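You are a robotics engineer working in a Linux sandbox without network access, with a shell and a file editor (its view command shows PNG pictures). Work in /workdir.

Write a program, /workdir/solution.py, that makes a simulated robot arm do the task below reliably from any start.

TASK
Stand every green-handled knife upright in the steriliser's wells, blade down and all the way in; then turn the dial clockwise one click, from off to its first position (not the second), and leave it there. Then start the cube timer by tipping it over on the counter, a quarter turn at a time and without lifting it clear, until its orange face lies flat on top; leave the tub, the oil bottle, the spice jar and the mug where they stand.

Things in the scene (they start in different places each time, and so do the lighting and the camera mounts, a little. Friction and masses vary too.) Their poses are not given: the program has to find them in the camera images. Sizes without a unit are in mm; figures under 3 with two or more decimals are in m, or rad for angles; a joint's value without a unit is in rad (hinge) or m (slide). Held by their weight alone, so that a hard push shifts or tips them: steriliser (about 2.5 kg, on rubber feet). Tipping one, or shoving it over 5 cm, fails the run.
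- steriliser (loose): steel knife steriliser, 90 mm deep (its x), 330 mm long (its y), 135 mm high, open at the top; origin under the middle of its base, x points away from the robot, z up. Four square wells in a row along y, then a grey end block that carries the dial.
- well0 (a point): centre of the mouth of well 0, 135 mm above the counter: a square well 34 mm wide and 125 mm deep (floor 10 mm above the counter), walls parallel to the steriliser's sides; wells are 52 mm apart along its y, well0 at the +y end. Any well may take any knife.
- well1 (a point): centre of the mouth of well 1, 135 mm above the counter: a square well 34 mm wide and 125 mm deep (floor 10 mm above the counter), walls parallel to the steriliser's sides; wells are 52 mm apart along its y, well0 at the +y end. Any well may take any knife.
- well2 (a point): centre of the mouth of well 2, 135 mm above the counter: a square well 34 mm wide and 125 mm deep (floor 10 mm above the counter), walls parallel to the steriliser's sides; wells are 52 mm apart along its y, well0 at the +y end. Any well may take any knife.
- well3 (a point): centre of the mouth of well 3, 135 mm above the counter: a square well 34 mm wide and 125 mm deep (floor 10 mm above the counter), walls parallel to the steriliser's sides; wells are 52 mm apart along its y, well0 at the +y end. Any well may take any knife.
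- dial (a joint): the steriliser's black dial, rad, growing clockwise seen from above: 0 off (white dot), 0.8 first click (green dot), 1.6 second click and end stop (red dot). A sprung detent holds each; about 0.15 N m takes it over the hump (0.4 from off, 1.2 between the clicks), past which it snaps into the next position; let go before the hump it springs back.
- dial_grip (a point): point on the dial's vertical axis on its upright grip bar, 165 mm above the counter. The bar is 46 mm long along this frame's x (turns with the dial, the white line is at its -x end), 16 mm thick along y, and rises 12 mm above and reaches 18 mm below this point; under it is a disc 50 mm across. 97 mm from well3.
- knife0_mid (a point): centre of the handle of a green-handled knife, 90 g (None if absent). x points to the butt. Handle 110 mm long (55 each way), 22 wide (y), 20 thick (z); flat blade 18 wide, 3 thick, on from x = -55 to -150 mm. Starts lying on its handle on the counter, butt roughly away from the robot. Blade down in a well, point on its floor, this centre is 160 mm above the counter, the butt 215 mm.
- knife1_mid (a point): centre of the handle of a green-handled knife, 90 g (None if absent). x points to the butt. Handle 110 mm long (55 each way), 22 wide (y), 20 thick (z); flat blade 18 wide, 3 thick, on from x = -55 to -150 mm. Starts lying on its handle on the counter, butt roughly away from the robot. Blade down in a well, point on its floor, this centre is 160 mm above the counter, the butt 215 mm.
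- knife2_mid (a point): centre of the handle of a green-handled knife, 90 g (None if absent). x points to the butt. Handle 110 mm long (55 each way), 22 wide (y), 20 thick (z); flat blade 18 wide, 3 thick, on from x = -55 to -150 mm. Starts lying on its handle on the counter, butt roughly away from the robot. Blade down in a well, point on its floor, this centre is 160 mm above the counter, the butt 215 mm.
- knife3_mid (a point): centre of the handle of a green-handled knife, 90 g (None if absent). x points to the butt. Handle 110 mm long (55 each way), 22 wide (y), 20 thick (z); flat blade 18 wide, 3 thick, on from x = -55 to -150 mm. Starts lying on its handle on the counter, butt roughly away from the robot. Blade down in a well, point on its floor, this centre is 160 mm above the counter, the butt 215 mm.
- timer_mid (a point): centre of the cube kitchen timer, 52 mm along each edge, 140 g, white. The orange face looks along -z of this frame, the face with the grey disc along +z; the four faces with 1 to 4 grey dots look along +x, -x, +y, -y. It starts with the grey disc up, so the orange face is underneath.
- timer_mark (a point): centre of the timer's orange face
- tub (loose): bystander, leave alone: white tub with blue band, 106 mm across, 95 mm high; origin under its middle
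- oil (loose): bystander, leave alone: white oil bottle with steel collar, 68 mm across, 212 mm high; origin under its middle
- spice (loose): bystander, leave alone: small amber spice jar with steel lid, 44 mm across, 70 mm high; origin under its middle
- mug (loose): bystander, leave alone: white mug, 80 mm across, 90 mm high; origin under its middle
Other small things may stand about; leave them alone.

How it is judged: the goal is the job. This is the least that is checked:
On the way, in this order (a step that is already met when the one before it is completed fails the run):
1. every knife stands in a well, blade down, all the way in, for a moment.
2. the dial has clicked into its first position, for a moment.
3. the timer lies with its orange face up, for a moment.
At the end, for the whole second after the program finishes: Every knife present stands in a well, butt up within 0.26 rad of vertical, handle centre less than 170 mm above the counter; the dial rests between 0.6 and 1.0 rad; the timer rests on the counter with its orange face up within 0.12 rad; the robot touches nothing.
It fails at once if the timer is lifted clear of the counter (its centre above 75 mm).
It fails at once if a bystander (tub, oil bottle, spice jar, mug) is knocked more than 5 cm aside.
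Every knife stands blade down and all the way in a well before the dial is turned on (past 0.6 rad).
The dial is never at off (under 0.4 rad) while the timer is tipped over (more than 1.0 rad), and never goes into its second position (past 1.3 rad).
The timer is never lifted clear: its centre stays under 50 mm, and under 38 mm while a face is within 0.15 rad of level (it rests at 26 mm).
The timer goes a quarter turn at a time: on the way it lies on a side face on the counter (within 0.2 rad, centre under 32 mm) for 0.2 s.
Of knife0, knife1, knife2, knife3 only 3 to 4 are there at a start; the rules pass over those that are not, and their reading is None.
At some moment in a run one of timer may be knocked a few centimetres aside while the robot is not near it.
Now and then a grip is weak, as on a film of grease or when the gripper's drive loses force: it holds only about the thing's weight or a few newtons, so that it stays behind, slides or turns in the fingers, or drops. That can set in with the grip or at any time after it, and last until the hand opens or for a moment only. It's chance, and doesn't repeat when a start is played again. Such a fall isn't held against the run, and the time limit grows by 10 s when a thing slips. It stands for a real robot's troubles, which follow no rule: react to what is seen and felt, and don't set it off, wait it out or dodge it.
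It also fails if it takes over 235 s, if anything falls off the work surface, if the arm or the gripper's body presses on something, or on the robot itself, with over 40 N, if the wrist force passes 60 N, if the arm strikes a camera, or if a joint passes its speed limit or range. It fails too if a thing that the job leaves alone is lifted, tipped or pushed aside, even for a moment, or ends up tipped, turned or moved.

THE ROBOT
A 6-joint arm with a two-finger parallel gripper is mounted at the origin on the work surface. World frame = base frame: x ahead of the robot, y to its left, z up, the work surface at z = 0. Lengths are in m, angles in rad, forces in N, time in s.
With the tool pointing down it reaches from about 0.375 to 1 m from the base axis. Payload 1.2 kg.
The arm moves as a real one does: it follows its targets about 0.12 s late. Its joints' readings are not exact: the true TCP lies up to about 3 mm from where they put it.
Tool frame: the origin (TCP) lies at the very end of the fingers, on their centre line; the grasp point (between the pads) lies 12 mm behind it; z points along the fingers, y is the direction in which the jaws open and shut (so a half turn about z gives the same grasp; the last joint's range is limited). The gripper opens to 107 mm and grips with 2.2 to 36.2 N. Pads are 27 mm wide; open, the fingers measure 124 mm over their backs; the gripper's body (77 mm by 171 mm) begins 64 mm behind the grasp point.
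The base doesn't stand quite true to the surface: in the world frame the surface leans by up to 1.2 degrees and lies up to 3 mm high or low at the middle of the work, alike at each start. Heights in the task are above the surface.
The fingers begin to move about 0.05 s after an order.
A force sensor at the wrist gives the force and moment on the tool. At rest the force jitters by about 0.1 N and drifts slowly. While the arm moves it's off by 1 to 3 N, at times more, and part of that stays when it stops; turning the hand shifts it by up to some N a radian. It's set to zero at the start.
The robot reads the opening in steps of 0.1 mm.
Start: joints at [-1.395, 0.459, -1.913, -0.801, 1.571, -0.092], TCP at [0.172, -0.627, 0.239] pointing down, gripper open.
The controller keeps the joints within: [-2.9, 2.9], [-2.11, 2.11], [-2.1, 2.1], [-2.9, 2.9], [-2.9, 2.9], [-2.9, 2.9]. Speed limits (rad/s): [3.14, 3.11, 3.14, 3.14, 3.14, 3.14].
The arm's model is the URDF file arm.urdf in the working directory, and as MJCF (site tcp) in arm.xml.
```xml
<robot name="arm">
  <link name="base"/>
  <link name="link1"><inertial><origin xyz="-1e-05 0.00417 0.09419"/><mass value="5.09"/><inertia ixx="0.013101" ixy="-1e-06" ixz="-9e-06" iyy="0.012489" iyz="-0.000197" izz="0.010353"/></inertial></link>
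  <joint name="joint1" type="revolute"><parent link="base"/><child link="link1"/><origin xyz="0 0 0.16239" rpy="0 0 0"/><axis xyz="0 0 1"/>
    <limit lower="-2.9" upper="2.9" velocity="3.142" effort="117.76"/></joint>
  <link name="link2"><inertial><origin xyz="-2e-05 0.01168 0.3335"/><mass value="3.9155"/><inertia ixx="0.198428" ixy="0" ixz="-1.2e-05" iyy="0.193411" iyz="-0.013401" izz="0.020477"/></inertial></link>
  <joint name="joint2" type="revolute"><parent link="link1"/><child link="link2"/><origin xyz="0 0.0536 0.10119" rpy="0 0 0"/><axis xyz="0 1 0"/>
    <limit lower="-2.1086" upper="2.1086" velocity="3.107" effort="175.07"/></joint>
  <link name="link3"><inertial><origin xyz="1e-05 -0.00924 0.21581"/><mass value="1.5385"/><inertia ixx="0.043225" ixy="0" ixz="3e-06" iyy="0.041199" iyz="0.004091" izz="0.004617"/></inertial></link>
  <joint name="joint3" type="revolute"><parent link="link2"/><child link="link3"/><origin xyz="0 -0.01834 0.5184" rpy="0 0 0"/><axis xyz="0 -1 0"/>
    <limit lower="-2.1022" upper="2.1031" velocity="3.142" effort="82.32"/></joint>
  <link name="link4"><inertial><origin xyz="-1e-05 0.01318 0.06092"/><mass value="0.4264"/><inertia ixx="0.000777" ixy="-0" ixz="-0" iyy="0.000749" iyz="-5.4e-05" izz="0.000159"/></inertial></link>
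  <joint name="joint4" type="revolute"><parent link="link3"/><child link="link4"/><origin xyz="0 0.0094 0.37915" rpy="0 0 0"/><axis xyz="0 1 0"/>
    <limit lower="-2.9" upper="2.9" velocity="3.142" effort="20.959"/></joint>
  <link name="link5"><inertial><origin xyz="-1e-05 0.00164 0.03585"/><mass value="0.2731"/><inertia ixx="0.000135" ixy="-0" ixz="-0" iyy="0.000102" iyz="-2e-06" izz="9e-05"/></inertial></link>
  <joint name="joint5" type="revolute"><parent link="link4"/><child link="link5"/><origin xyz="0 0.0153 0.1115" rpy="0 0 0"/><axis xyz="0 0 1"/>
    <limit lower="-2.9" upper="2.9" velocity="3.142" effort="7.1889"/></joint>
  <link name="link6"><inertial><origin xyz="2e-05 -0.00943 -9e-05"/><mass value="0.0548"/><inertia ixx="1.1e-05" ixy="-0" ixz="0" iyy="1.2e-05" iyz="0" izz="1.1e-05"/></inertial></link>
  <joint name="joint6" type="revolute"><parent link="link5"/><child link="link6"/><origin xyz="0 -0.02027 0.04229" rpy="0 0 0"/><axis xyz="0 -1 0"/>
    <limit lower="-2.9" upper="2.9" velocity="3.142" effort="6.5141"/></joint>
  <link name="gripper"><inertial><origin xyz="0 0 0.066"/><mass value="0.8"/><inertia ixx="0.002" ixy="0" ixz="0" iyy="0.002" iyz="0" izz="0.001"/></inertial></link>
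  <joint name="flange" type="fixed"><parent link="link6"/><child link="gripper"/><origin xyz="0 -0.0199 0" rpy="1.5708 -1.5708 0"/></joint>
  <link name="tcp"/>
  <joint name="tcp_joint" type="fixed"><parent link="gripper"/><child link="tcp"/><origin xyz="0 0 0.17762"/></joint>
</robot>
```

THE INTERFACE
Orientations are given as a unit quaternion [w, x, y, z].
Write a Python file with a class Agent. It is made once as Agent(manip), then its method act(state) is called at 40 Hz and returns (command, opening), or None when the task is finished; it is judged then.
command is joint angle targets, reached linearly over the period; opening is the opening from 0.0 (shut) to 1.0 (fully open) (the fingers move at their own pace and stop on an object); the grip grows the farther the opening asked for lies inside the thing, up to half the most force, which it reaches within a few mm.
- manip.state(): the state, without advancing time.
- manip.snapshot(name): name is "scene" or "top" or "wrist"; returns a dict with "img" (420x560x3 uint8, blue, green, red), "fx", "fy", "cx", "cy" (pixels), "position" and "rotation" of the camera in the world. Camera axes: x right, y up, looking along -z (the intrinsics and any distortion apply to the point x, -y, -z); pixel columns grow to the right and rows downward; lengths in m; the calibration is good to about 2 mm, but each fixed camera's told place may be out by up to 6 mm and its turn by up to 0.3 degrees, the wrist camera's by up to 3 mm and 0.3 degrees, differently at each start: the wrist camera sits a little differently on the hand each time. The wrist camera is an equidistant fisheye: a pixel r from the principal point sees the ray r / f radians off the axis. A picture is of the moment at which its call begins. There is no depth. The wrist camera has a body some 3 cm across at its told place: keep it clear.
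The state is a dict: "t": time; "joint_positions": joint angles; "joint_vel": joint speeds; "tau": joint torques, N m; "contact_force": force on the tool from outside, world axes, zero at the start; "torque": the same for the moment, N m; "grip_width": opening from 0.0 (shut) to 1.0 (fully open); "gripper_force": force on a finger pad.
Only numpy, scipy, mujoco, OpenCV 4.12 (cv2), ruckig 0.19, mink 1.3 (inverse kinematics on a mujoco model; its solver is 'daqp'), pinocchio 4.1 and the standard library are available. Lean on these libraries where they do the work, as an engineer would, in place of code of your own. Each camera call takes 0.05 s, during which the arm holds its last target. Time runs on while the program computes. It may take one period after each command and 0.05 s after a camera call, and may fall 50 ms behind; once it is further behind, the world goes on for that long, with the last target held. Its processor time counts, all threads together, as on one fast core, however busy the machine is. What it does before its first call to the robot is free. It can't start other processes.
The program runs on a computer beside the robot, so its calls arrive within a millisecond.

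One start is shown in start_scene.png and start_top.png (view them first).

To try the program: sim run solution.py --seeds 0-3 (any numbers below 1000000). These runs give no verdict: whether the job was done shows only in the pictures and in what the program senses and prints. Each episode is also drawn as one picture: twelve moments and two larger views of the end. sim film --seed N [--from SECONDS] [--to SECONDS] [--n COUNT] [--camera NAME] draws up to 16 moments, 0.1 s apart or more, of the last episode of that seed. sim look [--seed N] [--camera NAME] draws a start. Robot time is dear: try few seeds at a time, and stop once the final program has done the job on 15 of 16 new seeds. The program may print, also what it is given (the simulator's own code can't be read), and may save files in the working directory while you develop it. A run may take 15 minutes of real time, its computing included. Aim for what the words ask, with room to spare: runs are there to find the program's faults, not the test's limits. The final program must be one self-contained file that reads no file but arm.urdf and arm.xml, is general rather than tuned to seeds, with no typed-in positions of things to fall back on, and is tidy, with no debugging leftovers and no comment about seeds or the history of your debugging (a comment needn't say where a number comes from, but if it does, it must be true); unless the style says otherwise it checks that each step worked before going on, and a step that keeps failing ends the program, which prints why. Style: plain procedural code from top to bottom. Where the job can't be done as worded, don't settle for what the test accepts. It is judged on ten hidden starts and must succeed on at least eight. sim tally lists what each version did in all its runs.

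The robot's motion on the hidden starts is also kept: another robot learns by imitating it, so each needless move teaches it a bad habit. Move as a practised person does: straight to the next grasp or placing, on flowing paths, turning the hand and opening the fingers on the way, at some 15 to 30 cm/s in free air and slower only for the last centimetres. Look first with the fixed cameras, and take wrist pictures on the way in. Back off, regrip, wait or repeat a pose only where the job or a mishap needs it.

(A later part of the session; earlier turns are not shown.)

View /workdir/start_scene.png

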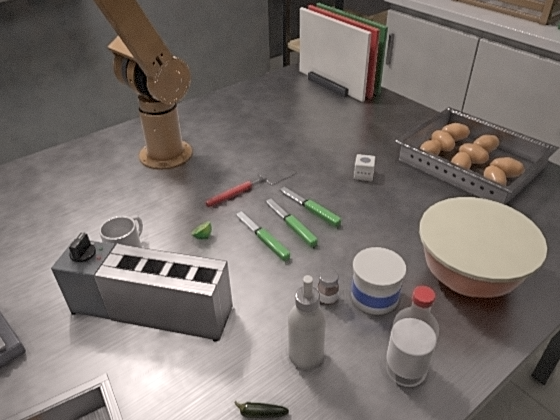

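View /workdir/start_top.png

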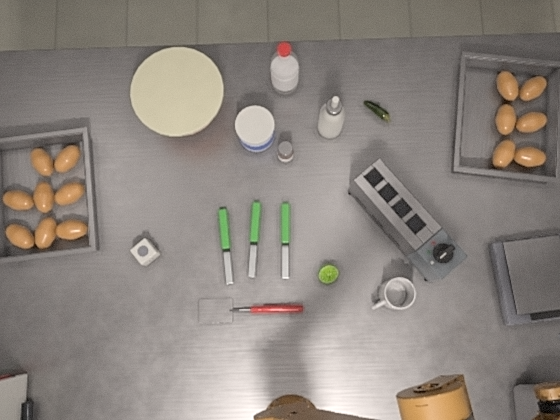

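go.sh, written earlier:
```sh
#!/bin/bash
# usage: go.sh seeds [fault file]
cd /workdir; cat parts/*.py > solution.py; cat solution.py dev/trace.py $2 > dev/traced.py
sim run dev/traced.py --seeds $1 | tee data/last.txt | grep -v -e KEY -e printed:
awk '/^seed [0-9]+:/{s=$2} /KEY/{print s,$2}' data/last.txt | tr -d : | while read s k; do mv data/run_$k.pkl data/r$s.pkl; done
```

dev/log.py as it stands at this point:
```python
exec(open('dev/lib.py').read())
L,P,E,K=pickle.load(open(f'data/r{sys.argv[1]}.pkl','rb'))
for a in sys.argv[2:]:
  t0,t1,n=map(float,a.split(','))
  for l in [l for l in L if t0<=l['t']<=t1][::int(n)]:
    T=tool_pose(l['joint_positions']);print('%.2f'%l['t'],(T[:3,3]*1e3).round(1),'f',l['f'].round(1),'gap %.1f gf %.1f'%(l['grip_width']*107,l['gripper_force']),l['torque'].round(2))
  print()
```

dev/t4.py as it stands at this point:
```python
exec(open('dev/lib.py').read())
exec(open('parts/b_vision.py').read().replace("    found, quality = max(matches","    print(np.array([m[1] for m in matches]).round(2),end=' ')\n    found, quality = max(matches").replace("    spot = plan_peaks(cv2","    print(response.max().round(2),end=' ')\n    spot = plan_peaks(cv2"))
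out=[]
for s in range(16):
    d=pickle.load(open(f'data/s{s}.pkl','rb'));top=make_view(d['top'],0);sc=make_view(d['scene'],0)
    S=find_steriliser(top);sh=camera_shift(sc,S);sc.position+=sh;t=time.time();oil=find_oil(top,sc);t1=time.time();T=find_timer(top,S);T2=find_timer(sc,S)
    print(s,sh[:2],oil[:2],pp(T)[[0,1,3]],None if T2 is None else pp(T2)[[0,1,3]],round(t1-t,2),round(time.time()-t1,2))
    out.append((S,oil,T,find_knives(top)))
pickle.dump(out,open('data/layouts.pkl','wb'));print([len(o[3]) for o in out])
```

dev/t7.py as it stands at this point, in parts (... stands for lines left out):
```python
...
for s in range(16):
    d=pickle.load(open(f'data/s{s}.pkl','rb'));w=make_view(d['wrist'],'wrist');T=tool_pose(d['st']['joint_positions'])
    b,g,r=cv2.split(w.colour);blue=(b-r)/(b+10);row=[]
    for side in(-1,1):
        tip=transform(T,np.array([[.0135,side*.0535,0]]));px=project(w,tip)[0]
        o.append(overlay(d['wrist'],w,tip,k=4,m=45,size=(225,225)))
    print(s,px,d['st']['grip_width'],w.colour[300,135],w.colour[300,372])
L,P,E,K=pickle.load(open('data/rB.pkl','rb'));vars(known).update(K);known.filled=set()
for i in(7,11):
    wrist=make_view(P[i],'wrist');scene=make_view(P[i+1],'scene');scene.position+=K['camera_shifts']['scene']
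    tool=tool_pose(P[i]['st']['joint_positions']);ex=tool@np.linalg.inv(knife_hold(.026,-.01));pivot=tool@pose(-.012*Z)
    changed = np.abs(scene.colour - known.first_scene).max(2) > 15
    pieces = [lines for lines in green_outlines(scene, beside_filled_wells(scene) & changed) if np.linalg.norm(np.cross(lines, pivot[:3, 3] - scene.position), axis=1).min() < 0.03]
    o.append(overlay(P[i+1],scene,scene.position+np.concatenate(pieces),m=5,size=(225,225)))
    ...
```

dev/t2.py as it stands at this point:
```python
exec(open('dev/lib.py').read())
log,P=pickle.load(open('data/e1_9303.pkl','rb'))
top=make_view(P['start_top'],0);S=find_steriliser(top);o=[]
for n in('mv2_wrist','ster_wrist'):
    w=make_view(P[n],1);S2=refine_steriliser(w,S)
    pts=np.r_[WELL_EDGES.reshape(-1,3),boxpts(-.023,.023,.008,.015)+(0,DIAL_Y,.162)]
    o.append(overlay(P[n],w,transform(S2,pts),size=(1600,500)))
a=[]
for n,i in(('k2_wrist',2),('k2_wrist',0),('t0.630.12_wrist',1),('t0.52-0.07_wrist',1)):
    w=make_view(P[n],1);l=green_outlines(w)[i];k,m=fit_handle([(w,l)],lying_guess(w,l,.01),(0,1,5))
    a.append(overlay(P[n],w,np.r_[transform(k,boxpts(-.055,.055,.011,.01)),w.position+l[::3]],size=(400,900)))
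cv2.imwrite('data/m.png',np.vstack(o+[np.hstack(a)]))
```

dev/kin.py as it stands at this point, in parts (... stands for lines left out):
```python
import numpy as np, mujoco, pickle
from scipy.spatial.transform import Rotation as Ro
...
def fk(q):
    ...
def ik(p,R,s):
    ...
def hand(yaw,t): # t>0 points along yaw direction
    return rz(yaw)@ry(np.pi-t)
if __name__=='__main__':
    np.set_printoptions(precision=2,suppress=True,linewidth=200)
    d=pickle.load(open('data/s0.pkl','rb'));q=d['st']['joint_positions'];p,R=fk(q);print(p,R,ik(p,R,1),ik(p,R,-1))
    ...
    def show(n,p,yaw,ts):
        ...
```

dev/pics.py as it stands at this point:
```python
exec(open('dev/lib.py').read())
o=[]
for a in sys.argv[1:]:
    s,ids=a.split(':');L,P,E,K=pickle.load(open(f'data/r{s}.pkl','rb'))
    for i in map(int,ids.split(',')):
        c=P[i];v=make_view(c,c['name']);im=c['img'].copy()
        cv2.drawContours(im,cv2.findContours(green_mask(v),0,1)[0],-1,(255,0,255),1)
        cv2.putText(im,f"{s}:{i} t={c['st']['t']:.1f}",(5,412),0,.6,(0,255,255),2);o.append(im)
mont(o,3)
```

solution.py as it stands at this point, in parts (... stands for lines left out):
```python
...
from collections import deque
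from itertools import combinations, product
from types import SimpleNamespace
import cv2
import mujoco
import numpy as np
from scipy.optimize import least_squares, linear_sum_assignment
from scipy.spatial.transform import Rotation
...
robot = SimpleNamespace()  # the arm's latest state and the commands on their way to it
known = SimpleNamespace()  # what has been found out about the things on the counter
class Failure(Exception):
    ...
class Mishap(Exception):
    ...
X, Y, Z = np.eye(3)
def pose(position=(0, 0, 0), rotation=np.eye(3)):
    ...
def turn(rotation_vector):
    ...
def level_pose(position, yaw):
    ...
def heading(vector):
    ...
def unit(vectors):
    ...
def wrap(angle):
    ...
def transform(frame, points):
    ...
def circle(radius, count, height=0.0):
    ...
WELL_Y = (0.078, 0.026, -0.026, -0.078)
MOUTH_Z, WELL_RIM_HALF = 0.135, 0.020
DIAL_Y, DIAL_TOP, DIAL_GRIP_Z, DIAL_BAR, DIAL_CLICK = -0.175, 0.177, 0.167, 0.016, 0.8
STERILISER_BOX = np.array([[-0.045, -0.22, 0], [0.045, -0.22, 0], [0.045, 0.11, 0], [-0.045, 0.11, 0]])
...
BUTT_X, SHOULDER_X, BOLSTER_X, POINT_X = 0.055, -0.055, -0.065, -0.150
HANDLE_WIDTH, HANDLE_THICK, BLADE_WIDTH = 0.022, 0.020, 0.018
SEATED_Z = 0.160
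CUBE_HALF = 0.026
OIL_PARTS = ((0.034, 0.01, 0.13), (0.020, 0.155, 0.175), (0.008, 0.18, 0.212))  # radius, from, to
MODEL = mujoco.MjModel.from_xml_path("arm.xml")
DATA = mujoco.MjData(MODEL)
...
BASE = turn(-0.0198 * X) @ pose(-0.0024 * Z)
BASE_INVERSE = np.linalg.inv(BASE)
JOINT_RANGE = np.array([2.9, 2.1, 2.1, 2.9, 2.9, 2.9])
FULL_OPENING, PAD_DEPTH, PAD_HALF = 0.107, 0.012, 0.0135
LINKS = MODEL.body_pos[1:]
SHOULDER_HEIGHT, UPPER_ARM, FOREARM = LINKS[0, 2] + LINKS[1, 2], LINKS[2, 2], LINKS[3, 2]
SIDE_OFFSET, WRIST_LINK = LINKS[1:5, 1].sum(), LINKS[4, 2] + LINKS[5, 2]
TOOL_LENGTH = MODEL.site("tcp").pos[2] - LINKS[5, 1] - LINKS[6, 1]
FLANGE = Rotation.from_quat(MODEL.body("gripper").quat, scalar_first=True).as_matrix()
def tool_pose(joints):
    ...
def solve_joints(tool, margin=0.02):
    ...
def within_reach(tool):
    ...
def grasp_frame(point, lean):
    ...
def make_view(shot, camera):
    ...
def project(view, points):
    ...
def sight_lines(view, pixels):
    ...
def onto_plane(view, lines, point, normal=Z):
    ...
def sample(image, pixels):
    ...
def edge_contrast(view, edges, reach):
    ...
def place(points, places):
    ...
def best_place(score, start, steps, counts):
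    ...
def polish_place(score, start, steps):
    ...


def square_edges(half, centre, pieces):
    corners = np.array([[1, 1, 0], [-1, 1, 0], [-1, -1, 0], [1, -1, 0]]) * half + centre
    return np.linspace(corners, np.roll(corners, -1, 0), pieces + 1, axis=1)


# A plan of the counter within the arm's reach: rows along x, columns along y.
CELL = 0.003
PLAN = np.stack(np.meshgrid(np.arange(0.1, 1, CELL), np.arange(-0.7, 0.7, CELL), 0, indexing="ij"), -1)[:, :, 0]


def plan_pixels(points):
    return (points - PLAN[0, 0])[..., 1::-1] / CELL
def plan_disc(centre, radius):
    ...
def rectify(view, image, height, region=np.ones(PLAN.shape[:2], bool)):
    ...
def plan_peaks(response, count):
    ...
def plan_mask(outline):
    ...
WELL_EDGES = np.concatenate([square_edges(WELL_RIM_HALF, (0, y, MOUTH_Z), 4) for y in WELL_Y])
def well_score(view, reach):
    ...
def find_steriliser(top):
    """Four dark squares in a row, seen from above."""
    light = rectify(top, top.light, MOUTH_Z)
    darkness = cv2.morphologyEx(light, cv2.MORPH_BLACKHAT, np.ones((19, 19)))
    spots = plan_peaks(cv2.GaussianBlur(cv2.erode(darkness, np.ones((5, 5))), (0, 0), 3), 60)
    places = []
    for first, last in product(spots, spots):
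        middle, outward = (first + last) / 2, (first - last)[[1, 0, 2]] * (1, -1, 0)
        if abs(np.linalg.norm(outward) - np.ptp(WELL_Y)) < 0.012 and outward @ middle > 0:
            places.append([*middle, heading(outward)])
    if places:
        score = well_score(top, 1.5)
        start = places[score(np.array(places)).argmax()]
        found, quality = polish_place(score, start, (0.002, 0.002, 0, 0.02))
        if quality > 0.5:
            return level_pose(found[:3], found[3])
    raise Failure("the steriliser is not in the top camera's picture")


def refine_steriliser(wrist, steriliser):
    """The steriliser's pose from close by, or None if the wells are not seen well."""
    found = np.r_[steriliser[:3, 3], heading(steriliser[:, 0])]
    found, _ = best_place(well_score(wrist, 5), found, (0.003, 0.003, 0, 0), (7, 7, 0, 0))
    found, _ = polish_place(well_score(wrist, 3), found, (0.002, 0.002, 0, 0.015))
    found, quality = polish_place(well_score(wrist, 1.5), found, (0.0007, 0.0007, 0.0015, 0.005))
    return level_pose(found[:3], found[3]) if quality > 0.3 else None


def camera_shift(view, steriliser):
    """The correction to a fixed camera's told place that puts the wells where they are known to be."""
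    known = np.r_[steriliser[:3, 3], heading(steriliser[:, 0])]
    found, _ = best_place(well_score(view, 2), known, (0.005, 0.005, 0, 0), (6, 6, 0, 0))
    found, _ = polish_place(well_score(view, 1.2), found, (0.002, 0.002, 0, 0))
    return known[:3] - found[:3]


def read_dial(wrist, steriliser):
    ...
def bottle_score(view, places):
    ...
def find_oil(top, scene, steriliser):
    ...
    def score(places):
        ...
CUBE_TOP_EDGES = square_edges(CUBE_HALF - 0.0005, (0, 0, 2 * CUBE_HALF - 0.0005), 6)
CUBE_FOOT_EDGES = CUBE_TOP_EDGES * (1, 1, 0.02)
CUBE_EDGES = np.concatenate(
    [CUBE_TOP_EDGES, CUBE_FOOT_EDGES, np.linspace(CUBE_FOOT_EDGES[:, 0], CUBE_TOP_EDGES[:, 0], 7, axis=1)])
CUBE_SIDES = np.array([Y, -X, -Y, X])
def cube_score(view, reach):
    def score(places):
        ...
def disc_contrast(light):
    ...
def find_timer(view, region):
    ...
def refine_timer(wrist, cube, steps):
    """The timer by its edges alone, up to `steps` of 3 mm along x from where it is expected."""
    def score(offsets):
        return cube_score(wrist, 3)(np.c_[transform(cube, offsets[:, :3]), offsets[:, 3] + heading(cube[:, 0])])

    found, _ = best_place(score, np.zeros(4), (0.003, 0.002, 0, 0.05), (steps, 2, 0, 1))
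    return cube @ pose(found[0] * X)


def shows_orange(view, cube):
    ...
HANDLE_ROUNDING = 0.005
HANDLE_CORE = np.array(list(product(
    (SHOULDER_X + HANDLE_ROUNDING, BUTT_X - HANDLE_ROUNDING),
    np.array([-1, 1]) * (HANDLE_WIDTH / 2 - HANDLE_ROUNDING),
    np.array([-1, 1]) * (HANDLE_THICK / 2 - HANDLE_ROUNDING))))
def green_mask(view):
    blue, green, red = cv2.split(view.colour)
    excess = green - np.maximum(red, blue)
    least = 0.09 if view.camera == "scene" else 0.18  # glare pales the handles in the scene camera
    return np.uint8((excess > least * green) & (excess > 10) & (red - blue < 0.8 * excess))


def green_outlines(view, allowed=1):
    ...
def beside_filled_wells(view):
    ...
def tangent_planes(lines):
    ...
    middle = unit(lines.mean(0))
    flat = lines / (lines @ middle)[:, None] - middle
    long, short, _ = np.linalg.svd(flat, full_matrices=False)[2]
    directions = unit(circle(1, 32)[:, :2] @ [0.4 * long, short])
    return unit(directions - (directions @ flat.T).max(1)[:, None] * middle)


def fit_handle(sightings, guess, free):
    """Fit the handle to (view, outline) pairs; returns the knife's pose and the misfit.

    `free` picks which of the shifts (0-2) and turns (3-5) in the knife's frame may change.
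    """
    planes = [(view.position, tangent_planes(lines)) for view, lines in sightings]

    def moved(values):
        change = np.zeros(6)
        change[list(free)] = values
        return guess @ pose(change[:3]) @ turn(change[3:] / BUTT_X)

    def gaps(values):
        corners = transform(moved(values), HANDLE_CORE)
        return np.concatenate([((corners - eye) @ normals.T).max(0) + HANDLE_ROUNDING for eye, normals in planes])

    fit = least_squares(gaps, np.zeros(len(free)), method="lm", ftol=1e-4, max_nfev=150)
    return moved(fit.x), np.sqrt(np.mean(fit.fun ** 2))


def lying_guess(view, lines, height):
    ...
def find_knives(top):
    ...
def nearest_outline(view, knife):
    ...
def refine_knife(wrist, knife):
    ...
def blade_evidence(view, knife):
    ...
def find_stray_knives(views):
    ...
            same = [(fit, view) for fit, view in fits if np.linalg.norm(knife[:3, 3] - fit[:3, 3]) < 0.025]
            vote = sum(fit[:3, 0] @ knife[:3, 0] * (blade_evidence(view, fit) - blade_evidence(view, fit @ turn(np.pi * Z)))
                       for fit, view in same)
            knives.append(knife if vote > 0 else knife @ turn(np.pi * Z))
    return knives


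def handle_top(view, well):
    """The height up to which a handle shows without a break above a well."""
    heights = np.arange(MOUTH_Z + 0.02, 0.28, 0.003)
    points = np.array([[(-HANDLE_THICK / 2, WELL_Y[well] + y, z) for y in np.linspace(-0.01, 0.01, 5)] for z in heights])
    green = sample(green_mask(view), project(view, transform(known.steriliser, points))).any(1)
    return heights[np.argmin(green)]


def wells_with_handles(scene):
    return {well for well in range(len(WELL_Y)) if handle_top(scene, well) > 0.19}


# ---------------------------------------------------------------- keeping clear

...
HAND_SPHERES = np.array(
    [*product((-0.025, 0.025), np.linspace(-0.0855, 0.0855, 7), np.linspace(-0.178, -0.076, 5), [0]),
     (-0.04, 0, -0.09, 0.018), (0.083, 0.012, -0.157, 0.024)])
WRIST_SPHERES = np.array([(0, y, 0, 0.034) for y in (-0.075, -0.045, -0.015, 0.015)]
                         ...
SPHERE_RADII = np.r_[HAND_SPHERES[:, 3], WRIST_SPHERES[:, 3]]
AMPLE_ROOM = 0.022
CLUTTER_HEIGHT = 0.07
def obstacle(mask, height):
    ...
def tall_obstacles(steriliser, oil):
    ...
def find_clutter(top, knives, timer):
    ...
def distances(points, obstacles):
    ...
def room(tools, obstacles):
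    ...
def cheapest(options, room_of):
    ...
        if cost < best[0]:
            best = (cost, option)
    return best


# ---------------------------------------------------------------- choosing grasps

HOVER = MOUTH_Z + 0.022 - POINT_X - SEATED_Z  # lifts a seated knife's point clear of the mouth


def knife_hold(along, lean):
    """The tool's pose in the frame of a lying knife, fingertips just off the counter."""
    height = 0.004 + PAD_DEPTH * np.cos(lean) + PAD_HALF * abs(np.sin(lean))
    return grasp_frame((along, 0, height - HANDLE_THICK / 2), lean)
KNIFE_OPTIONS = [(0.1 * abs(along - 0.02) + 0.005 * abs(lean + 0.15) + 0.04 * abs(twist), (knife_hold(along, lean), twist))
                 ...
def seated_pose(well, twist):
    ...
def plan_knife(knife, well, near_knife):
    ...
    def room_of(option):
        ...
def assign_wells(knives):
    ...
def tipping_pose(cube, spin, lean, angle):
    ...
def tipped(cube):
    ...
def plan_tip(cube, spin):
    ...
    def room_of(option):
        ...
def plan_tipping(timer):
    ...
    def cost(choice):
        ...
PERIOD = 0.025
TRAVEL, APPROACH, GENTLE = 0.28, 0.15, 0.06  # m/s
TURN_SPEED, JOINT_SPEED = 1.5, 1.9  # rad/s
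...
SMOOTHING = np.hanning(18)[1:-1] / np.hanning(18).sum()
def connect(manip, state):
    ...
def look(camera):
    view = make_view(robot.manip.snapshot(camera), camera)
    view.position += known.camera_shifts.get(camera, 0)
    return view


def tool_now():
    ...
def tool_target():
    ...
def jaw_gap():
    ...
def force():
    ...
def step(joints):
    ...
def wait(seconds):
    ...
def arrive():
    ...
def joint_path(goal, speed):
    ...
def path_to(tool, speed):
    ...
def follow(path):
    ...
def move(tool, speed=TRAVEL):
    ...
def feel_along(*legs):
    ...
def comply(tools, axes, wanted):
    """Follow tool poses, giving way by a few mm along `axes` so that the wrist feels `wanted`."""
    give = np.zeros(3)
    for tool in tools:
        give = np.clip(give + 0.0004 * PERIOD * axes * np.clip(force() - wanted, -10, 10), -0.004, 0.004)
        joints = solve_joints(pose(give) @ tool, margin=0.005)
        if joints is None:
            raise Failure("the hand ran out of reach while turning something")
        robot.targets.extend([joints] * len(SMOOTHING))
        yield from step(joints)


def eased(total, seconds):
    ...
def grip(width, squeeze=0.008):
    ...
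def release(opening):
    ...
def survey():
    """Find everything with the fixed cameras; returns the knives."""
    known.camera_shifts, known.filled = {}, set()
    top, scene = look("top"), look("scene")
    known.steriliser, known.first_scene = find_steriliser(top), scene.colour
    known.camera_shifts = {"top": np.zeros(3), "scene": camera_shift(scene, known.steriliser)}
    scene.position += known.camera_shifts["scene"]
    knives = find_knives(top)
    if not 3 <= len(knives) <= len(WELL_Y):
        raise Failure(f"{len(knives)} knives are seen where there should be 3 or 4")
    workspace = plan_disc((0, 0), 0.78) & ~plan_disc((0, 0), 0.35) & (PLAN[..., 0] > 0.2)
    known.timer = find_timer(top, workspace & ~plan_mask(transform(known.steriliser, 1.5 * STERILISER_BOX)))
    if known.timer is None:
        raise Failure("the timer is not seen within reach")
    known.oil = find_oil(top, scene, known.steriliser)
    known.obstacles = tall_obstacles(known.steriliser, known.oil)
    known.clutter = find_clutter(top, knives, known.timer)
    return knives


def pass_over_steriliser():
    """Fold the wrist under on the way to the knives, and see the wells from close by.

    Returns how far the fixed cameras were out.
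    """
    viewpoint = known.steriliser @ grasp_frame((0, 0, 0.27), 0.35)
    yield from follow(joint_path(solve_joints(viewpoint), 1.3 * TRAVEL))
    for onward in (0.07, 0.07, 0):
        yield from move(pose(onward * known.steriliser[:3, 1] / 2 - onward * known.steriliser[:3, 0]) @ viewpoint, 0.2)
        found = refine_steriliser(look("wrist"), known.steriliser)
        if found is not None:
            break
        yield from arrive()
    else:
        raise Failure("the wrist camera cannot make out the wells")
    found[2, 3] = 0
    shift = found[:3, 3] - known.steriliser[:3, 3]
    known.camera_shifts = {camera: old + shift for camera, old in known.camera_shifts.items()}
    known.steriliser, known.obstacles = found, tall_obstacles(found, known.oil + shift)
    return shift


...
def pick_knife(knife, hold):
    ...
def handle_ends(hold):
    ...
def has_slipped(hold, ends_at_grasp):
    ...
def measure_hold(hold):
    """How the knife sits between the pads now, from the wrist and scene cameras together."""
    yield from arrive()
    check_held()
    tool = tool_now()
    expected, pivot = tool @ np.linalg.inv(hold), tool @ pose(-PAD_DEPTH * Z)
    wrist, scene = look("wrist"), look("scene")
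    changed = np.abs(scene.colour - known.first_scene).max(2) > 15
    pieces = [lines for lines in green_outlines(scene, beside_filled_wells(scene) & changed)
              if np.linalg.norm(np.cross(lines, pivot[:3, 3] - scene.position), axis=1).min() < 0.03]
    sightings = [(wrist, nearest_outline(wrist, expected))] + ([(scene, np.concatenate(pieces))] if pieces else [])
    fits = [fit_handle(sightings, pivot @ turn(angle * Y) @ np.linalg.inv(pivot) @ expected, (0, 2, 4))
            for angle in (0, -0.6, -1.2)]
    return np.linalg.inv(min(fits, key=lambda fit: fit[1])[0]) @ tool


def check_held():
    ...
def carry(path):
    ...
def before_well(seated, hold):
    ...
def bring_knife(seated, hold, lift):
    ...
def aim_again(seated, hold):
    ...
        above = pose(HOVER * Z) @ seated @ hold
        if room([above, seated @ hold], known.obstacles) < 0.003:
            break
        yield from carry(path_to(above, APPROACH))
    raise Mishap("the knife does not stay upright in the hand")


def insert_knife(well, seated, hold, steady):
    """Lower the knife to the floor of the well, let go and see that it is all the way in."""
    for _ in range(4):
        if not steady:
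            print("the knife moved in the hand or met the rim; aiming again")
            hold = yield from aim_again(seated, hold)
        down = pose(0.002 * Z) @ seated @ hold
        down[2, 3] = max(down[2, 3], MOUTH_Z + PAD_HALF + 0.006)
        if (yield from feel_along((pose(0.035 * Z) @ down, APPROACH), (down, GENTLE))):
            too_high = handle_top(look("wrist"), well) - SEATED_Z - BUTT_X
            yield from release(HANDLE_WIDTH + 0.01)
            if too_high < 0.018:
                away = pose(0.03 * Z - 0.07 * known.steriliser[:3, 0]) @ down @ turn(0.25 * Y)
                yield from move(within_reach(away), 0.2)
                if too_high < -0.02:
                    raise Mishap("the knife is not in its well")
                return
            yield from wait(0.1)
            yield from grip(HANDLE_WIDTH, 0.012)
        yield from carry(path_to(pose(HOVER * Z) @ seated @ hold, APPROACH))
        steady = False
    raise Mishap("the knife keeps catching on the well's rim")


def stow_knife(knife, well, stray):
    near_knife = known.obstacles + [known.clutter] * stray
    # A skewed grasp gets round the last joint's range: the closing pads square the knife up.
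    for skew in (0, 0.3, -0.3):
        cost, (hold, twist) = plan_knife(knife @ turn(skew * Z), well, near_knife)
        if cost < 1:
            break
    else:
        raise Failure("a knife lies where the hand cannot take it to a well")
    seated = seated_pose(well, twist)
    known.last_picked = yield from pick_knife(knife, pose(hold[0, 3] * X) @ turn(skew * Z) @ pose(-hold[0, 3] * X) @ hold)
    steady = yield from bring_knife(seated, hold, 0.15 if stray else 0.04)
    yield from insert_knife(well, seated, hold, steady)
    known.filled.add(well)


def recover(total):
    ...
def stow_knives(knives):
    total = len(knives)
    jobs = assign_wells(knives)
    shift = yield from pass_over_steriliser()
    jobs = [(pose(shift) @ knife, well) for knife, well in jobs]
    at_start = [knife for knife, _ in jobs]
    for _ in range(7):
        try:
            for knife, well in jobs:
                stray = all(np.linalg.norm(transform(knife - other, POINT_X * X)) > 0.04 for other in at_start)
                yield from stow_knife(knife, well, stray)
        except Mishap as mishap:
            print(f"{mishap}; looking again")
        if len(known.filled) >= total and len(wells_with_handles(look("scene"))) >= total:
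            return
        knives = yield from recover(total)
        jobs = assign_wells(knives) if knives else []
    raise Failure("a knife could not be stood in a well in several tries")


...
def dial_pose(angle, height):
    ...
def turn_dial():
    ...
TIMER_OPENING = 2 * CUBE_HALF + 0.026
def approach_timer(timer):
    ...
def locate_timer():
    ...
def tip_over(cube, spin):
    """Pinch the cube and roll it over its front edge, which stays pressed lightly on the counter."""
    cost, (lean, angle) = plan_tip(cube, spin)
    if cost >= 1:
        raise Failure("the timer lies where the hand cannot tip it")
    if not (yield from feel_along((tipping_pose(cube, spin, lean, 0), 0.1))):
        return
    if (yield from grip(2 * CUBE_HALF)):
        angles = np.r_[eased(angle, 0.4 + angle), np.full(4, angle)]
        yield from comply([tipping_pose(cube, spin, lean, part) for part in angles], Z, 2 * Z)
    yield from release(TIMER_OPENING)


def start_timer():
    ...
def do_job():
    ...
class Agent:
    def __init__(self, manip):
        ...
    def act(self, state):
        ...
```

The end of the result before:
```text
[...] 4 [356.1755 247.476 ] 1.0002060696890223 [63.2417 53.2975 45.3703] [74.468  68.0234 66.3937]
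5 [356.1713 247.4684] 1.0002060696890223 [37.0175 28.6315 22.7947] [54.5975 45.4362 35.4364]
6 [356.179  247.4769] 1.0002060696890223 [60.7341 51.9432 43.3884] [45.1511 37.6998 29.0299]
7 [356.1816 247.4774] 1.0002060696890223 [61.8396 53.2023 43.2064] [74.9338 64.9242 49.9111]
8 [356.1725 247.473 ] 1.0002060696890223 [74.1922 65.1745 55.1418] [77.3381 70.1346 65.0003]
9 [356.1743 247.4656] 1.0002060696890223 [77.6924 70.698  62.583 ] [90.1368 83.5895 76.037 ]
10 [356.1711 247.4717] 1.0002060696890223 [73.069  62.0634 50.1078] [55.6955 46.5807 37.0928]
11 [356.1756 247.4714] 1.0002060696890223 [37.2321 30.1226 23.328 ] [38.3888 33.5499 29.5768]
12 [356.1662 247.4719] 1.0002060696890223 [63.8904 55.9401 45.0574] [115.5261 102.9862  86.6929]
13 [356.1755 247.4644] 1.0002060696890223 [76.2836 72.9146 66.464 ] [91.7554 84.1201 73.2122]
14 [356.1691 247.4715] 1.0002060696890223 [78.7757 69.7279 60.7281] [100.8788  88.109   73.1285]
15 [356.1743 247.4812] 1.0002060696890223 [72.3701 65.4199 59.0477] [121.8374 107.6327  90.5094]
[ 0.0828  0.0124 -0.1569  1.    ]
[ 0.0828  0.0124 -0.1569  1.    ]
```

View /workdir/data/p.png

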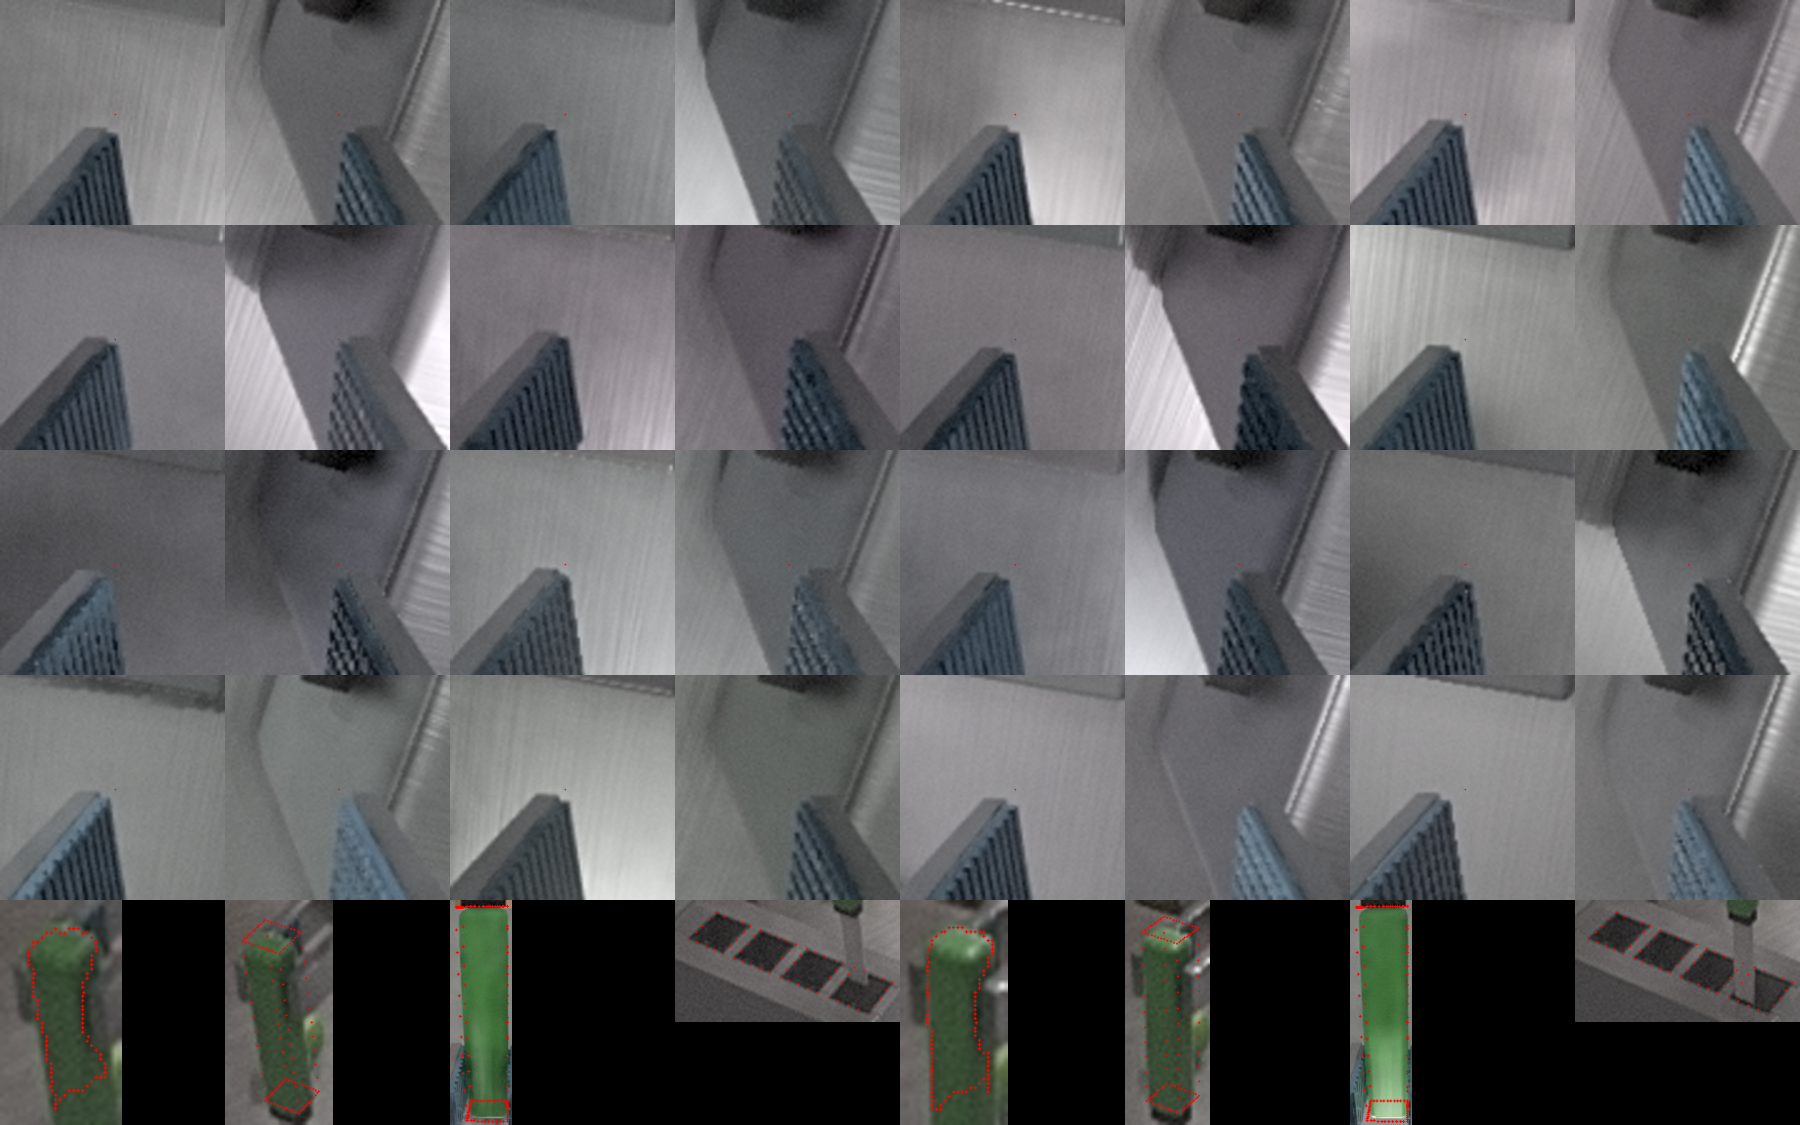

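```bash
cd /workdir; cat > dev/t8.py <<'E'
exec(open('dev/lib.py').read())
def cal(w,T,hx=.0125,z0=-.001,th=.003,y0=.0535):
    b,g,r=cv2.split(w.colour);v=SimpleNamespace(**{**vars(w),'light':np.log((b+10)/(r+10))})
    E=[]
    for side in(-1,1):
        c=np.array([(hx,y0+th,-.035),(hx,y0+th,z0),(hx,y0,z0),(-hx,y0,z0),(-hx,y0,-.035)])*(1,side,1)
        E+=[np.linspace(c[i],c[i+1],13)[::side] for i in(0,2,3)]
    E=np.array(E)
    sc=lambda reach:lambda p:np.tanh(-edge_contrast(v,transform(T,place(E,p)),reach)/.15).mean((1,2))
    f,_=best_place(sc(3),np.zeros(4),(.001,.001,0,0),(5,5,0,0))
    f,q=polish_place(sc(2),f,(.0005,.0005,.001,0));return np.r_[f[:3]*1e3,q]
np.set_printoptions(precision=2)
V=[]
for s in range(16):
    d=pickle.load(open(f'data/s{s}.pkl','rb'));V.append((make_view(d['wrist'],'wrist'),tool_pose(d['st']['joint_positions'])))
for hx,z0,th in product((.0125,.0135),(-.001,-.003,-.005),(.002,.003)):
    A=np.array([cal(*v,hx,z0,th) for v in V]);print(hx,z0,th,A.mean(0),A.std(0))
print(A)
L,P,E,K=pickle.load(open('data/rB.pkl','rb'))
def tl(w): 
    v,T=V[0];return pose(w.position,w.axes)@np.linalg.inv(pose(v.position,v.axes))@T
w=make_view(P[2],'wrist');print('s0',cal(w,tl(w),hx,z0,th))
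for f,ns in(('e2_6241',['ster_wrist']),('e1_9303',['mv_wrist','mv2_wrist','ster_wrist','h_wrist'])):
    _,Q=pickle.load(open(f'data/{f}.pkl','rb'))
    for n in ns:w=make_view(Q[n],'wrist');print(f,cal(w,tl(w),hx,z0,th))
for s in (0,2,3,5,7,9,12,15):
    d=pickle.load(open(f'data/s{s}.pkl','rb'));v=make_view(d['scene'],'scene');m=green_mask(v)>0;px=project(v,np.array([[.39,-.11,.01]]))[0].astype(int)
    r=np.zeros_like(m);r[px[1]-15:px[1]+15,px[0]-18:px[0]+18]=1;c=v.colour[m&r];print(s,len(c),np.percentile(c[:,0]/c[:,1],[5,50,80,95]))
for i in(8,12,49):
    v=make_view(P[i],'scene');m=green_mask(v)>0;m[:,230:]=0;c=v.colour[m];print(np.percentile(c[:,0]/c[:,1],[2,5,20,50,95]))
E
python dev/t8.py
```

```text
0.0125 -0.001 0.002 [-0.39 -0.06 -1.52  0.77] [1.24 1.23 1.31 0.09]
0.0125 -0.001 0.003 [-0.97 -0.1  -1.15  0.76] [1.23 1.22 1.28 0.08]
0.0125 -0.003 0.002 [-0.41 -0.05  0.41  0.77] [1.23 1.22 1.27 0.09]
0.0125 -0.003 0.003 [-1.02 -0.09  0.72  0.76] [1.21 1.23 1.24 0.08]
0.0125 -0.005 0.002 [-0.39 -0.05  2.29  0.77] [1.22 1.23 1.11 0.09]
0.0125 -0.005 0.003 [-0.99 -0.09  2.56  0.75] [1.25 1.21 0.99 0.09]
0.0135 -0.001 0.002 [-0.55 -0.04 -2.    0.72] [1.18 1.22 1.24 0.08]
0.0135 -0.001 0.003 [-1.27 -0.2  -1.38  0.67] [1.24 1.22 1.35 0.08]
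0.0135 -0.003 0.002 [-0.54 -0.03  0.06  0.72] [1.2  1.21 1.19 0.08]
0.0135 -0.003 0.003 [-1.26 -0.21  0.69  0.67] [1.23 1.23 1.28 0.08]
0.0135 -0.005 0.002 [-0.54 -0.03  1.88  0.72] [1.19 1.22 1.07 0.08]
0.0135 -0.005 0.003 [-1.24 -0.18  2.39  0.67] [1.24 1.2  1.05 0.08]
[[-2.3   0.78  2.    0.71]
 [-2.15 -1.93  2.6   0.58]
 [-2.93  0.15  2.    0.73]
 [-0.85 -0.43  2.15  0.75]
 [-0.53 -0.02  3.95  0.52]
 [ 1.5   0.57  3.65  0.75]
 [-0.5   1.22  0.15  0.73]
 [-1.43 -1.07  2.75  0.79]
 [-1.43 -0.93  2.15  0.65]
 [-0.85  1.07  2.45  0.54]
 [-2.58 -1.57  3.65  0.7 ]
 [-3.23  1.07  3.95  0.65]
 [ 0.5  -0.5   1.    0.78]
 [-1.07  1.2   1.75  0.54]
 [-2.    0.35  2.9   0.68]
 [-0.07 -2.93  1.15  0.66]]
s0 [-2.23  0.85  2.6   0.75]
e2_6241 [-2.08  1.    2.6   0.75]
e1_9303 [-2.08 -1.93  2.45  0.76]
e1_9303 [-2.15 -2.43  2.75  0.8 ]
e1_9303 [-2.15 -2.38  3.65  0.75]
e1_9303 [-2.08 -2.08  2.45  0.77]
0 89 [0.58 0.68 0.74 0.78]
2 126 [0.5  0.63 0.7  0.76]
3 109 [0.54 0.64 0.74 0.77]
5 106 [0.52 0.63 0.69 0.76]
7 122 [0.55 0.64 0.73 0.79]
9 112 [0.5  0.62 0.71 0.77]
12 129 [0.53 0.65 0.76 0.82]
15 131 [0.55 0.66 0.77 0.84]
[0.65 0.66 0.69 0.71 0.79]
[0.63 0.65 0.67 0.7  0.8 ]
[0.62 0.63 0.66 0.69 0.8 ]
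```

```bash
cd /workdir; python - <<'E'
exec(open('dev/ed.py').read())
sub('b','''# A plan of the counter within''','''PAD_OUTLINE = np.array([(0.0125, 0.0555, -0.035), (0.0125, 0.0555, -0.0026), (0.0125, 0.0535, -0.0026),
                        (-0.0125, 0.0535, -0.0026), (-0.0125, 0.0535, -0.035)])
PAD_EDGES = np.array([np.linspace(*PAD_OUTLINE[first:first + 2] * (1, side, 1), 13)[::side]
                      for side in (-1, 1) for first in (0, 2, 3)])


def wrist_camera_shift(wrist, tool):
    """The correction to the wrist camera's told place, in its own axes, from the open hand's blue pads."""
    blue, _, red = cv2.split(wrist.colour + 10)
    blueness = SimpleNamespace(**{**vars(wrist), "light": np.log(blue / red)})

    def score(reach):
        return lambda places: np.tanh(
            -edge_contrast(blueness, transform(tool, place(PAD_EDGES, places)), reach) / 0.15).mean((1, 2))

    found, _ = best_place(score(3), np.zeros(4), (0.001, 0.001, 0, 0), (5, 5, 0, 0))
    found, quality = polish_place(score(2), found, (0.0005, 0.0005, 0.001, 0))
    return -wrist.axes.T @ tool[:3, :3] @ found[:3] if quality > 0.3 else np.zeros(3)


# A plan of the counter within''')
sub('b','''    return known[:3] - found[:3]''','''    return true[:3] - found[:3]''')
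sub('b','''    known = np.r_[steriliser[:3, 3], heading(steriliser[:, 0])]
    found, _ = best_place(well_score(view, 2), known,''','''    true = np.r_[steriliser[:3, 3], heading(steriliser[:, 0])]
    found, _ = best_place(well_score(view, 2), true,''')
sub('d','''    view.position += known.camera_shifts.get(camera, 0)
''','''    shift = known.camera_shifts[camera]
    view.position += view.axes @ shift if camera == "wrist" else shift
''')
sub('e','''    known.camera_shifts, known.filled = {}, set()
''','''    known.filled = set()
    known.camera_shifts = {camera: np.zeros(3) for camera in ("top", "scene", "wrist")}
    known.camera_shifts["wrist"] = wrist_camera_shift(look("wrist"), tool_now())
''')
sub('e','''    known.steriliser, known.first_scene = find_steriliser(top), scene.colour
    known.camera_shifts = {"top": np.zeros(3), "scene": camera_shift(scene, known.steriliser)}
''','''    known.steriliser = find_steriliser(top)
    known.camera_shifts["scene"] = camera_shift(scene, known.steriliser)
''')
span('e','def pass_over_steriliser','# -------','''def pass_over_steriliser(first_knife):
    """Fold the wrist under on the way to the first knife, and see the wells from close by.

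    Returns how far the fixed cameras were out.
    """
    viewpoint = known.steriliser @ grasp_frame(0.27 * Z, 0.35)
    yield from follow(joint_path(solve_joints(within_reach(viewpoint)), 1.15 * TRAVEL))
    yield from move(within_reach(pose(0.08 * unit(first_knife[:3, 3] + 0.2 * Z - viewpoint[:3, 3])) @ viewpoint), 0.2)
    found = refine_steriliser(look("wrist"), known.steriliser)
    if found is None:
        yield from arrive()
        found = refine_steriliser(look("wrist"), known.steriliser)
    if found is None:
        raise Failure("the wrist camera cannot make out the wells")
    shift = found[:3, 3] - known.steriliser[:3, 3]
    known.camera_shifts["top"] += shift
    known.camera_shifts["scene"] += shift
    known.steriliser, known.obstacles = found, tall_obstacles(found, known.oil + shift)
    return shift * (1, 1, 0)


''')
sub('e','shift = yield from pass_over_steriliser()','shift = yield from pass_over_steriliser(jobs[0][0])')
sub('e','''    changed = np.abs(scene.colour - known.first_scene).max(2) > 15
''','')
sub('e',' & changed)',')')
sub('e','''(0, 2, 4))
            for angle''','''(0, 2, 4), robust=True)
            for angle''')
sub('b','def fit_handle(sightings, guess, free):','def fit_handle(sightings, guess, free, robust=False):')
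sub('b','''may change.
''','''may change.
    A robust fit discounts what does not belong to the outline, such as something green behind it.
''')
sub('b','''    return moved(fit.x), np.sqrt(np.mean(fit.fun ** 2))''','''    if robust:
        fit = least_squares(gaps, fit.x, loss="cauchy", f_scale=0.0007, x_scale=0.001, gtol=None, max_nfev=25)
    return moved(fit.x), np.sqrt(2 * fit.cost / len(fit.fun))''')
span('b','def handle_top','def wells_with_handles','''def green_above_well(view, well, heights, half_width):
    """For each height, whether green shows where the near side of a handle in this well would be."""
    across = WELL_Y[well] + np.linspace(-half_width, half_width, 11)
    points = np.array([[(-HANDLE_THICK / 2, y, z) for y in across] for z in heights])
    return sample(green_mask(view), project(view, transform(known.steriliser, points))).any(1)


def handle_top(wrist, well):
    heights = np.arange(0.18, 0.27, 0.002)
    return np.max(heights * green_above_well(wrist, well, heights, 0.013))


''')
sub('b','''    return {well for well in range(len(WELL_Y)) if handle_top(scene, well) > 0.19}''','''    heights = np.linspace(0.15, 0.18, 7)
    return {well for well in range(len(WELL_Y)) if green_above_well(scene, well, heights, 0.01).all()}''')
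sub('b','''(excess > least * green) & (excess > 10)''','''(excess > np.clip(least * green, 10, 24))''')
sub('b','''    return level_pose(found[:3], found[3])


def refine_timer''','''    found, _ = polish_place(score, found, (0.0005, 0.0005, 0, 0.015))
    return level_pose(found[:3], found[3])


def refine_timer''')
sub('b','''    return cube @ pose(found[0] * X)''','''    found, _ = polish_place(score, found, (0.0007, 0.0007, 0, 0))
    return cube @ pose(found[0] * X)''')
span('e','def insert_knife','def stow_knife(','''def insert_knife(well, seated, hold, steady):
    """Lower the knife to the floor of the well, see that it is all the way in, and let go."""
    for _ in range(4):
        if not steady:
            print("the knife moved in the hand or met the rim; aiming again")
            hold = yield from aim_again(seated, hold)
        down = pose(0.002 * Z) @ seated @ hold
        down[2, 3] = max(down[2, 3], MOUTH_Z + PAD_HALF + 0.006)
        went_down = yield from feel_along(
            (pose((HOVER - 0.04) * Z) @ down, APPROACH if steady else GENTLE),
            (pose(0.038 * Z) @ down, APPROACH), (down, GENTLE))
        if tool_now()[2, 3] < down[2, 3] + 0.025:
            too_high = handle_top(look("wrist"), well) - SEATED_Z - BUTT_X
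            if too_high < 0.015:
                yield from release(HANDLE_WIDTH + 0.01)
                away = pose(0.03 * Z - 0.07 * known.steriliser[:3, 0]) @ down @ turn(0.25 * Y)
                yield from move(within_reach(away), 0.2)
                if too_high < -0.02:
                    raise Mishap("the knife is not seen in its well")
                return
        if went_down:
            # The fingers slid down a handle that stayed behind: take a fresh grip.
            yield from release(HANDLE_WIDTH + 0.01)
            yield from wait(0.1)
            yield from grip(HANDLE_WIDTH, 0.012)
        yield from carry(path_to(pose(HOVER * Z) @ seated @ hold, APPROACH))
        steady = False
    raise Mishap("the knife keeps catching on the well's rim")


''')
sub('c','MOUTH_Z + 0.022 - POINT_X','MOUTH_Z + 0.028 - POINT_X')
sub('d','0.0004 * PERIOD * axes * np.clip(force() - wanted, -10, 10), -0.004, 0.004)','0.001 * PERIOD * axes * np.clip(force() - wanted, -10, 10), -0.005, 0.005)')
sub('e','Z, 2 * Z)','Z, 3 * Z)')
sub('e','np.r_[eased(angle, 0.4 + angle), np.full(4, angle)]','np.r_[eased(angle, 0.5 + angle), np.full(3, angle)]')
E
sed -i 's/ comply/ comply wrist_camera_shift wells_with_handles/' dev/trace.py
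cat > dev/t9.py <<'E'
exec(open('dev/lib.py').read())
d=pickle.load(open('data/s0.pkl','rb'))
for r,ids in(('B',range(7,23,2)),('A',[7,10,12,15,17,19,21,33])):
  L,P,E,K=pickle.load(open(f'data/r{r}.pkl','rb'));vars(known).update(K);known.filled=set()
  known.camera_shifts['wrist']=wrist_camera_shift(make_view(d['wrist'],'wrist'),tool_pose(d['st']['joint_positions']))
  connect(SimpleNamespace(snapshot=lambda n:P[2]),d['st']);S=refine_steriliser(look('wrist'),known.steriliser);print(pp(S),pp(known.steriliser));known.camera_shifts['scene']+=(S-known.steriliser)[:3,3]
  arrive=lambda:iter(())
  for i in ids:
    robot.state=P[i]['st'];robot.manip=SimpleNamespace(snapshot=lambda n:P[i+(n=='scene')]);t=time.time()
    try: next(measure_hold(knife_hold(.02,-.01)))
    except StopIteration as e: print(i,pp(e.value),round(time.time()-t,2))
E
python dev/t9.py
```

```text
[ 0.5887 -0.2897  0.0014 -1.1426  0.    ] [ 0.59   -0.2904  0.     -1.1434  0.    ]
7 [ 0.0269 -0.     -0.0037  3.1416 -0.0243] 0.02
9 [ 0.0265 -0.     -0.0043  3.1416 -0.0195] 0.02
11 [ 0.0264  0.     -0.0039 -3.1416 -0.0174] 0.02
13 [ 0.025   0.     -0.0039  3.1416 -0.0203] 0.02
15 [ 0.0257  0.     -0.0048  3.1416 -0.0237] 0.02
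17 [ 0.0239  0.     -0.004  -3.1416 -0.0083] 0.02
19 [ 0.0247 -0.     -0.0049  3.1416 -0.0193] 0.02
21 [ 0.0247  0.     -0.0045  3.1416 -0.0157] 0.02
[ 0.5886 -0.2896  0.0016 -1.1434  0.    ] [ 0.59   -0.2903  0.     -1.1434  0.    ]
7 [ 0.0209  0.     -0.0045 -3.1416 -0.0216] 0.02
10 [ 0.0206  0.     -0.0151  3.1416  0.0482] 0.02
12 [ 0.0209 -0.     -0.0157  3.1416  0.0448] 0.02
15 [ 0.0193 -0.     -0.026   3.1416  0.1178] 0.02
17 [ 0.0195  0.     -0.0263 -3.1416  0.1197] 0.02
19 [ 0.0187  0.     -0.0256 -3.1416  0.1289] 0.02
21 [ 0.0191  0.     -0.0263 -3.1416  0.1092] 0.02
33 [ 0.0181  0.     -0.0032  3.1416  0.1182] 0.02
```

```bash
cd /workdir; cat > dev/sum.py <<'E'
exec(open('dev/lib.py').read())
np.set_printoptions(precision=1)
for s in sys.argv[1:]:
    L,P,E,K=pickle.load(open(f'data/r{s}.pkl','rb'));t=np.array([l['t'] for l in L]);T=[];C=[]
    for l in L:
        tool=tool_pose(l['joint_positions']);link=BASE@pose(DATA.body("link4").xpos,DATA.body("link4").xmat.reshape(3,3));T.append(tool[:3,3])
        c=np.r_[transform(tool,HAND_SPHERES[:,:3]),transform(link,WRIST_SPHERES[:,:3])]
        C.append([(distances(c,o)-SPHERE_RADII).min() for o in(K['obstacles'][:2],K['obstacles'][2:],[K['clutter']])]+[(c[:,2]-SPHERE_RADII).min()])
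    C=np.array(C);v=np.linalg.norm(np.diff(T,axis=0),axis=1)/np.diff(t);F=np.array([l['f'] for l in L]);gf=np.array([l['gripper_force'] for l in L])
    o=f"{s}: clear[ster,oil,clut,table] {C.min(0)*1e3} at {t[C.argmin(0)]} vmax {v.max():.2f}@{t[v.argmax()]:.0f} still {np.mean(v<.005):.2f}"
    for i,e in enumerate(e for e in E if e[1]=='comply'):
        m=(t>e[0]-1.6)&(t<=e[0])&(gf>1)
        if m.any():o+=f" dialF {np.linalg.norm(F[m,:2],axis=1).max():.1f}" if i==0 else f" fz{np.percentile(F[m,2],[0,10,50,100])}"
    print(o,'\n    ',[e[2] for e in E if e[1] in('read_dial','handle_top')],[e[2] for e in E if e[1]=='refine_steriliser'])
E
dev/go.sh 0-3; python dev/sum.py 0 1 2 3
```

```text
seed 0: ran (51.82 s, 0.39 s of it while the program computed)
  peaks (forces smoothed over 0.04 s; joint_speed as a share of its limit): {'wrist_N': 6.02, 'joint_speed': 0.6}
    done: 4 knives in the wells, dial at its first click, timer orange face up
seed 1: ran (48.39 s, 0.44 s of it while the program computed)
  peaks (forces smoothed over 0.04 s; joint_speed as a share of its limit): {'wrist_N': 28.15, 'joint_speed': 0.6}
    the knife moved in the hand or met the rim; aiming again
    the knife moved in the hand or met the rim; aiming again
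    done: 3 knives in the wells, dial at its first click, timer orange face up
seed 2: ran (52.84 s, 0.72 s of it while the program computed)
  peaks (forces smoothed over 0.04 s; joint_speed as a share of its limit): {'wrist_N': 2.16, 'joint_speed': 0.6}
    stopped: the timer is never where it was last seen
seed 3: ran (44.21 s, 0.46 s of it while the program computed)
  peaks (forces smoothed over 0.04 s; joint_speed as a share of its limit): {'wrist_N': 6.74, 'joint_speed': 0.6}
    done: 3 knives in the wells, dial at its first click, timer orange face up
seed 0 drawn, picture: /workdir/pics/film_25_0.png
seed 1 drawn, picture: /workdir/pics/film_25_1.png
seed 2 drawn, picture: /workdir/pics/film_25_2.png
seed 3 drawn, picture: /workdir/pics/film_25_3.png
4 run
0: clear[ster,oil,clut,table] [32.8 20.6 35.6 23.6] at [ 9.8  5.7 43.2 49.6] vmax 0.52@3 still 0.11 dialF 7.9 fz[-2.1 -1.6  0.3  5.8] fz[-1.7 -1.   0.2  2.2] 
     ['0.2120', '0.2140', '0.2140', '0.2120', '0.7400'] ['[ 0.5886 -0.2898  0.0011 -1.1449  0.    ]']
1: clear[ster,oil,clut,table] [33.5 27.2 19.1 25.7] at [ 9.7  5.6 46.1 46.1] vmax 0.52@3 still 0.12 dialF 5.7 fz[-1.7 -0.7  1.5  6.2] fz[-2.6 -2.2  1.2  6. ] 
     ['0.2120', '0.2140', '0.2160', '0.7400'] ['[ 0.575  -0.2508  0.0011 -0.9136  0.    ]']
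2: clear[ster,oil,clut,table] [38.5 21.8 56.2 64.8] at [ 9.7  5.6 25.  20.3] vmax 0.52@3 still 0.09 dialF 2.4 
     ['0.2140', '0.2140', '0.2140', '0.2140', '0.7400'] ['[ 0.5665 -0.2858  0.0007 -1.1308  0.    ]']
3: clear[ster,oil,clut,table] [44.7 49.8 31.5 29.2] at [10.2  5.7 39.6 38.3] vmax 0.52@3 still 0.12 dialF 6.3 fz[-2.3 -1.4  0.3  6.7] fz[-1.4 -0.2  2.6  6.2] 
     ['0.2140', '0.2140', '0.2140', '0.7400'] ['[ 0.5519 -0.2831  0.0015 -1.0051  0.    ]']
```

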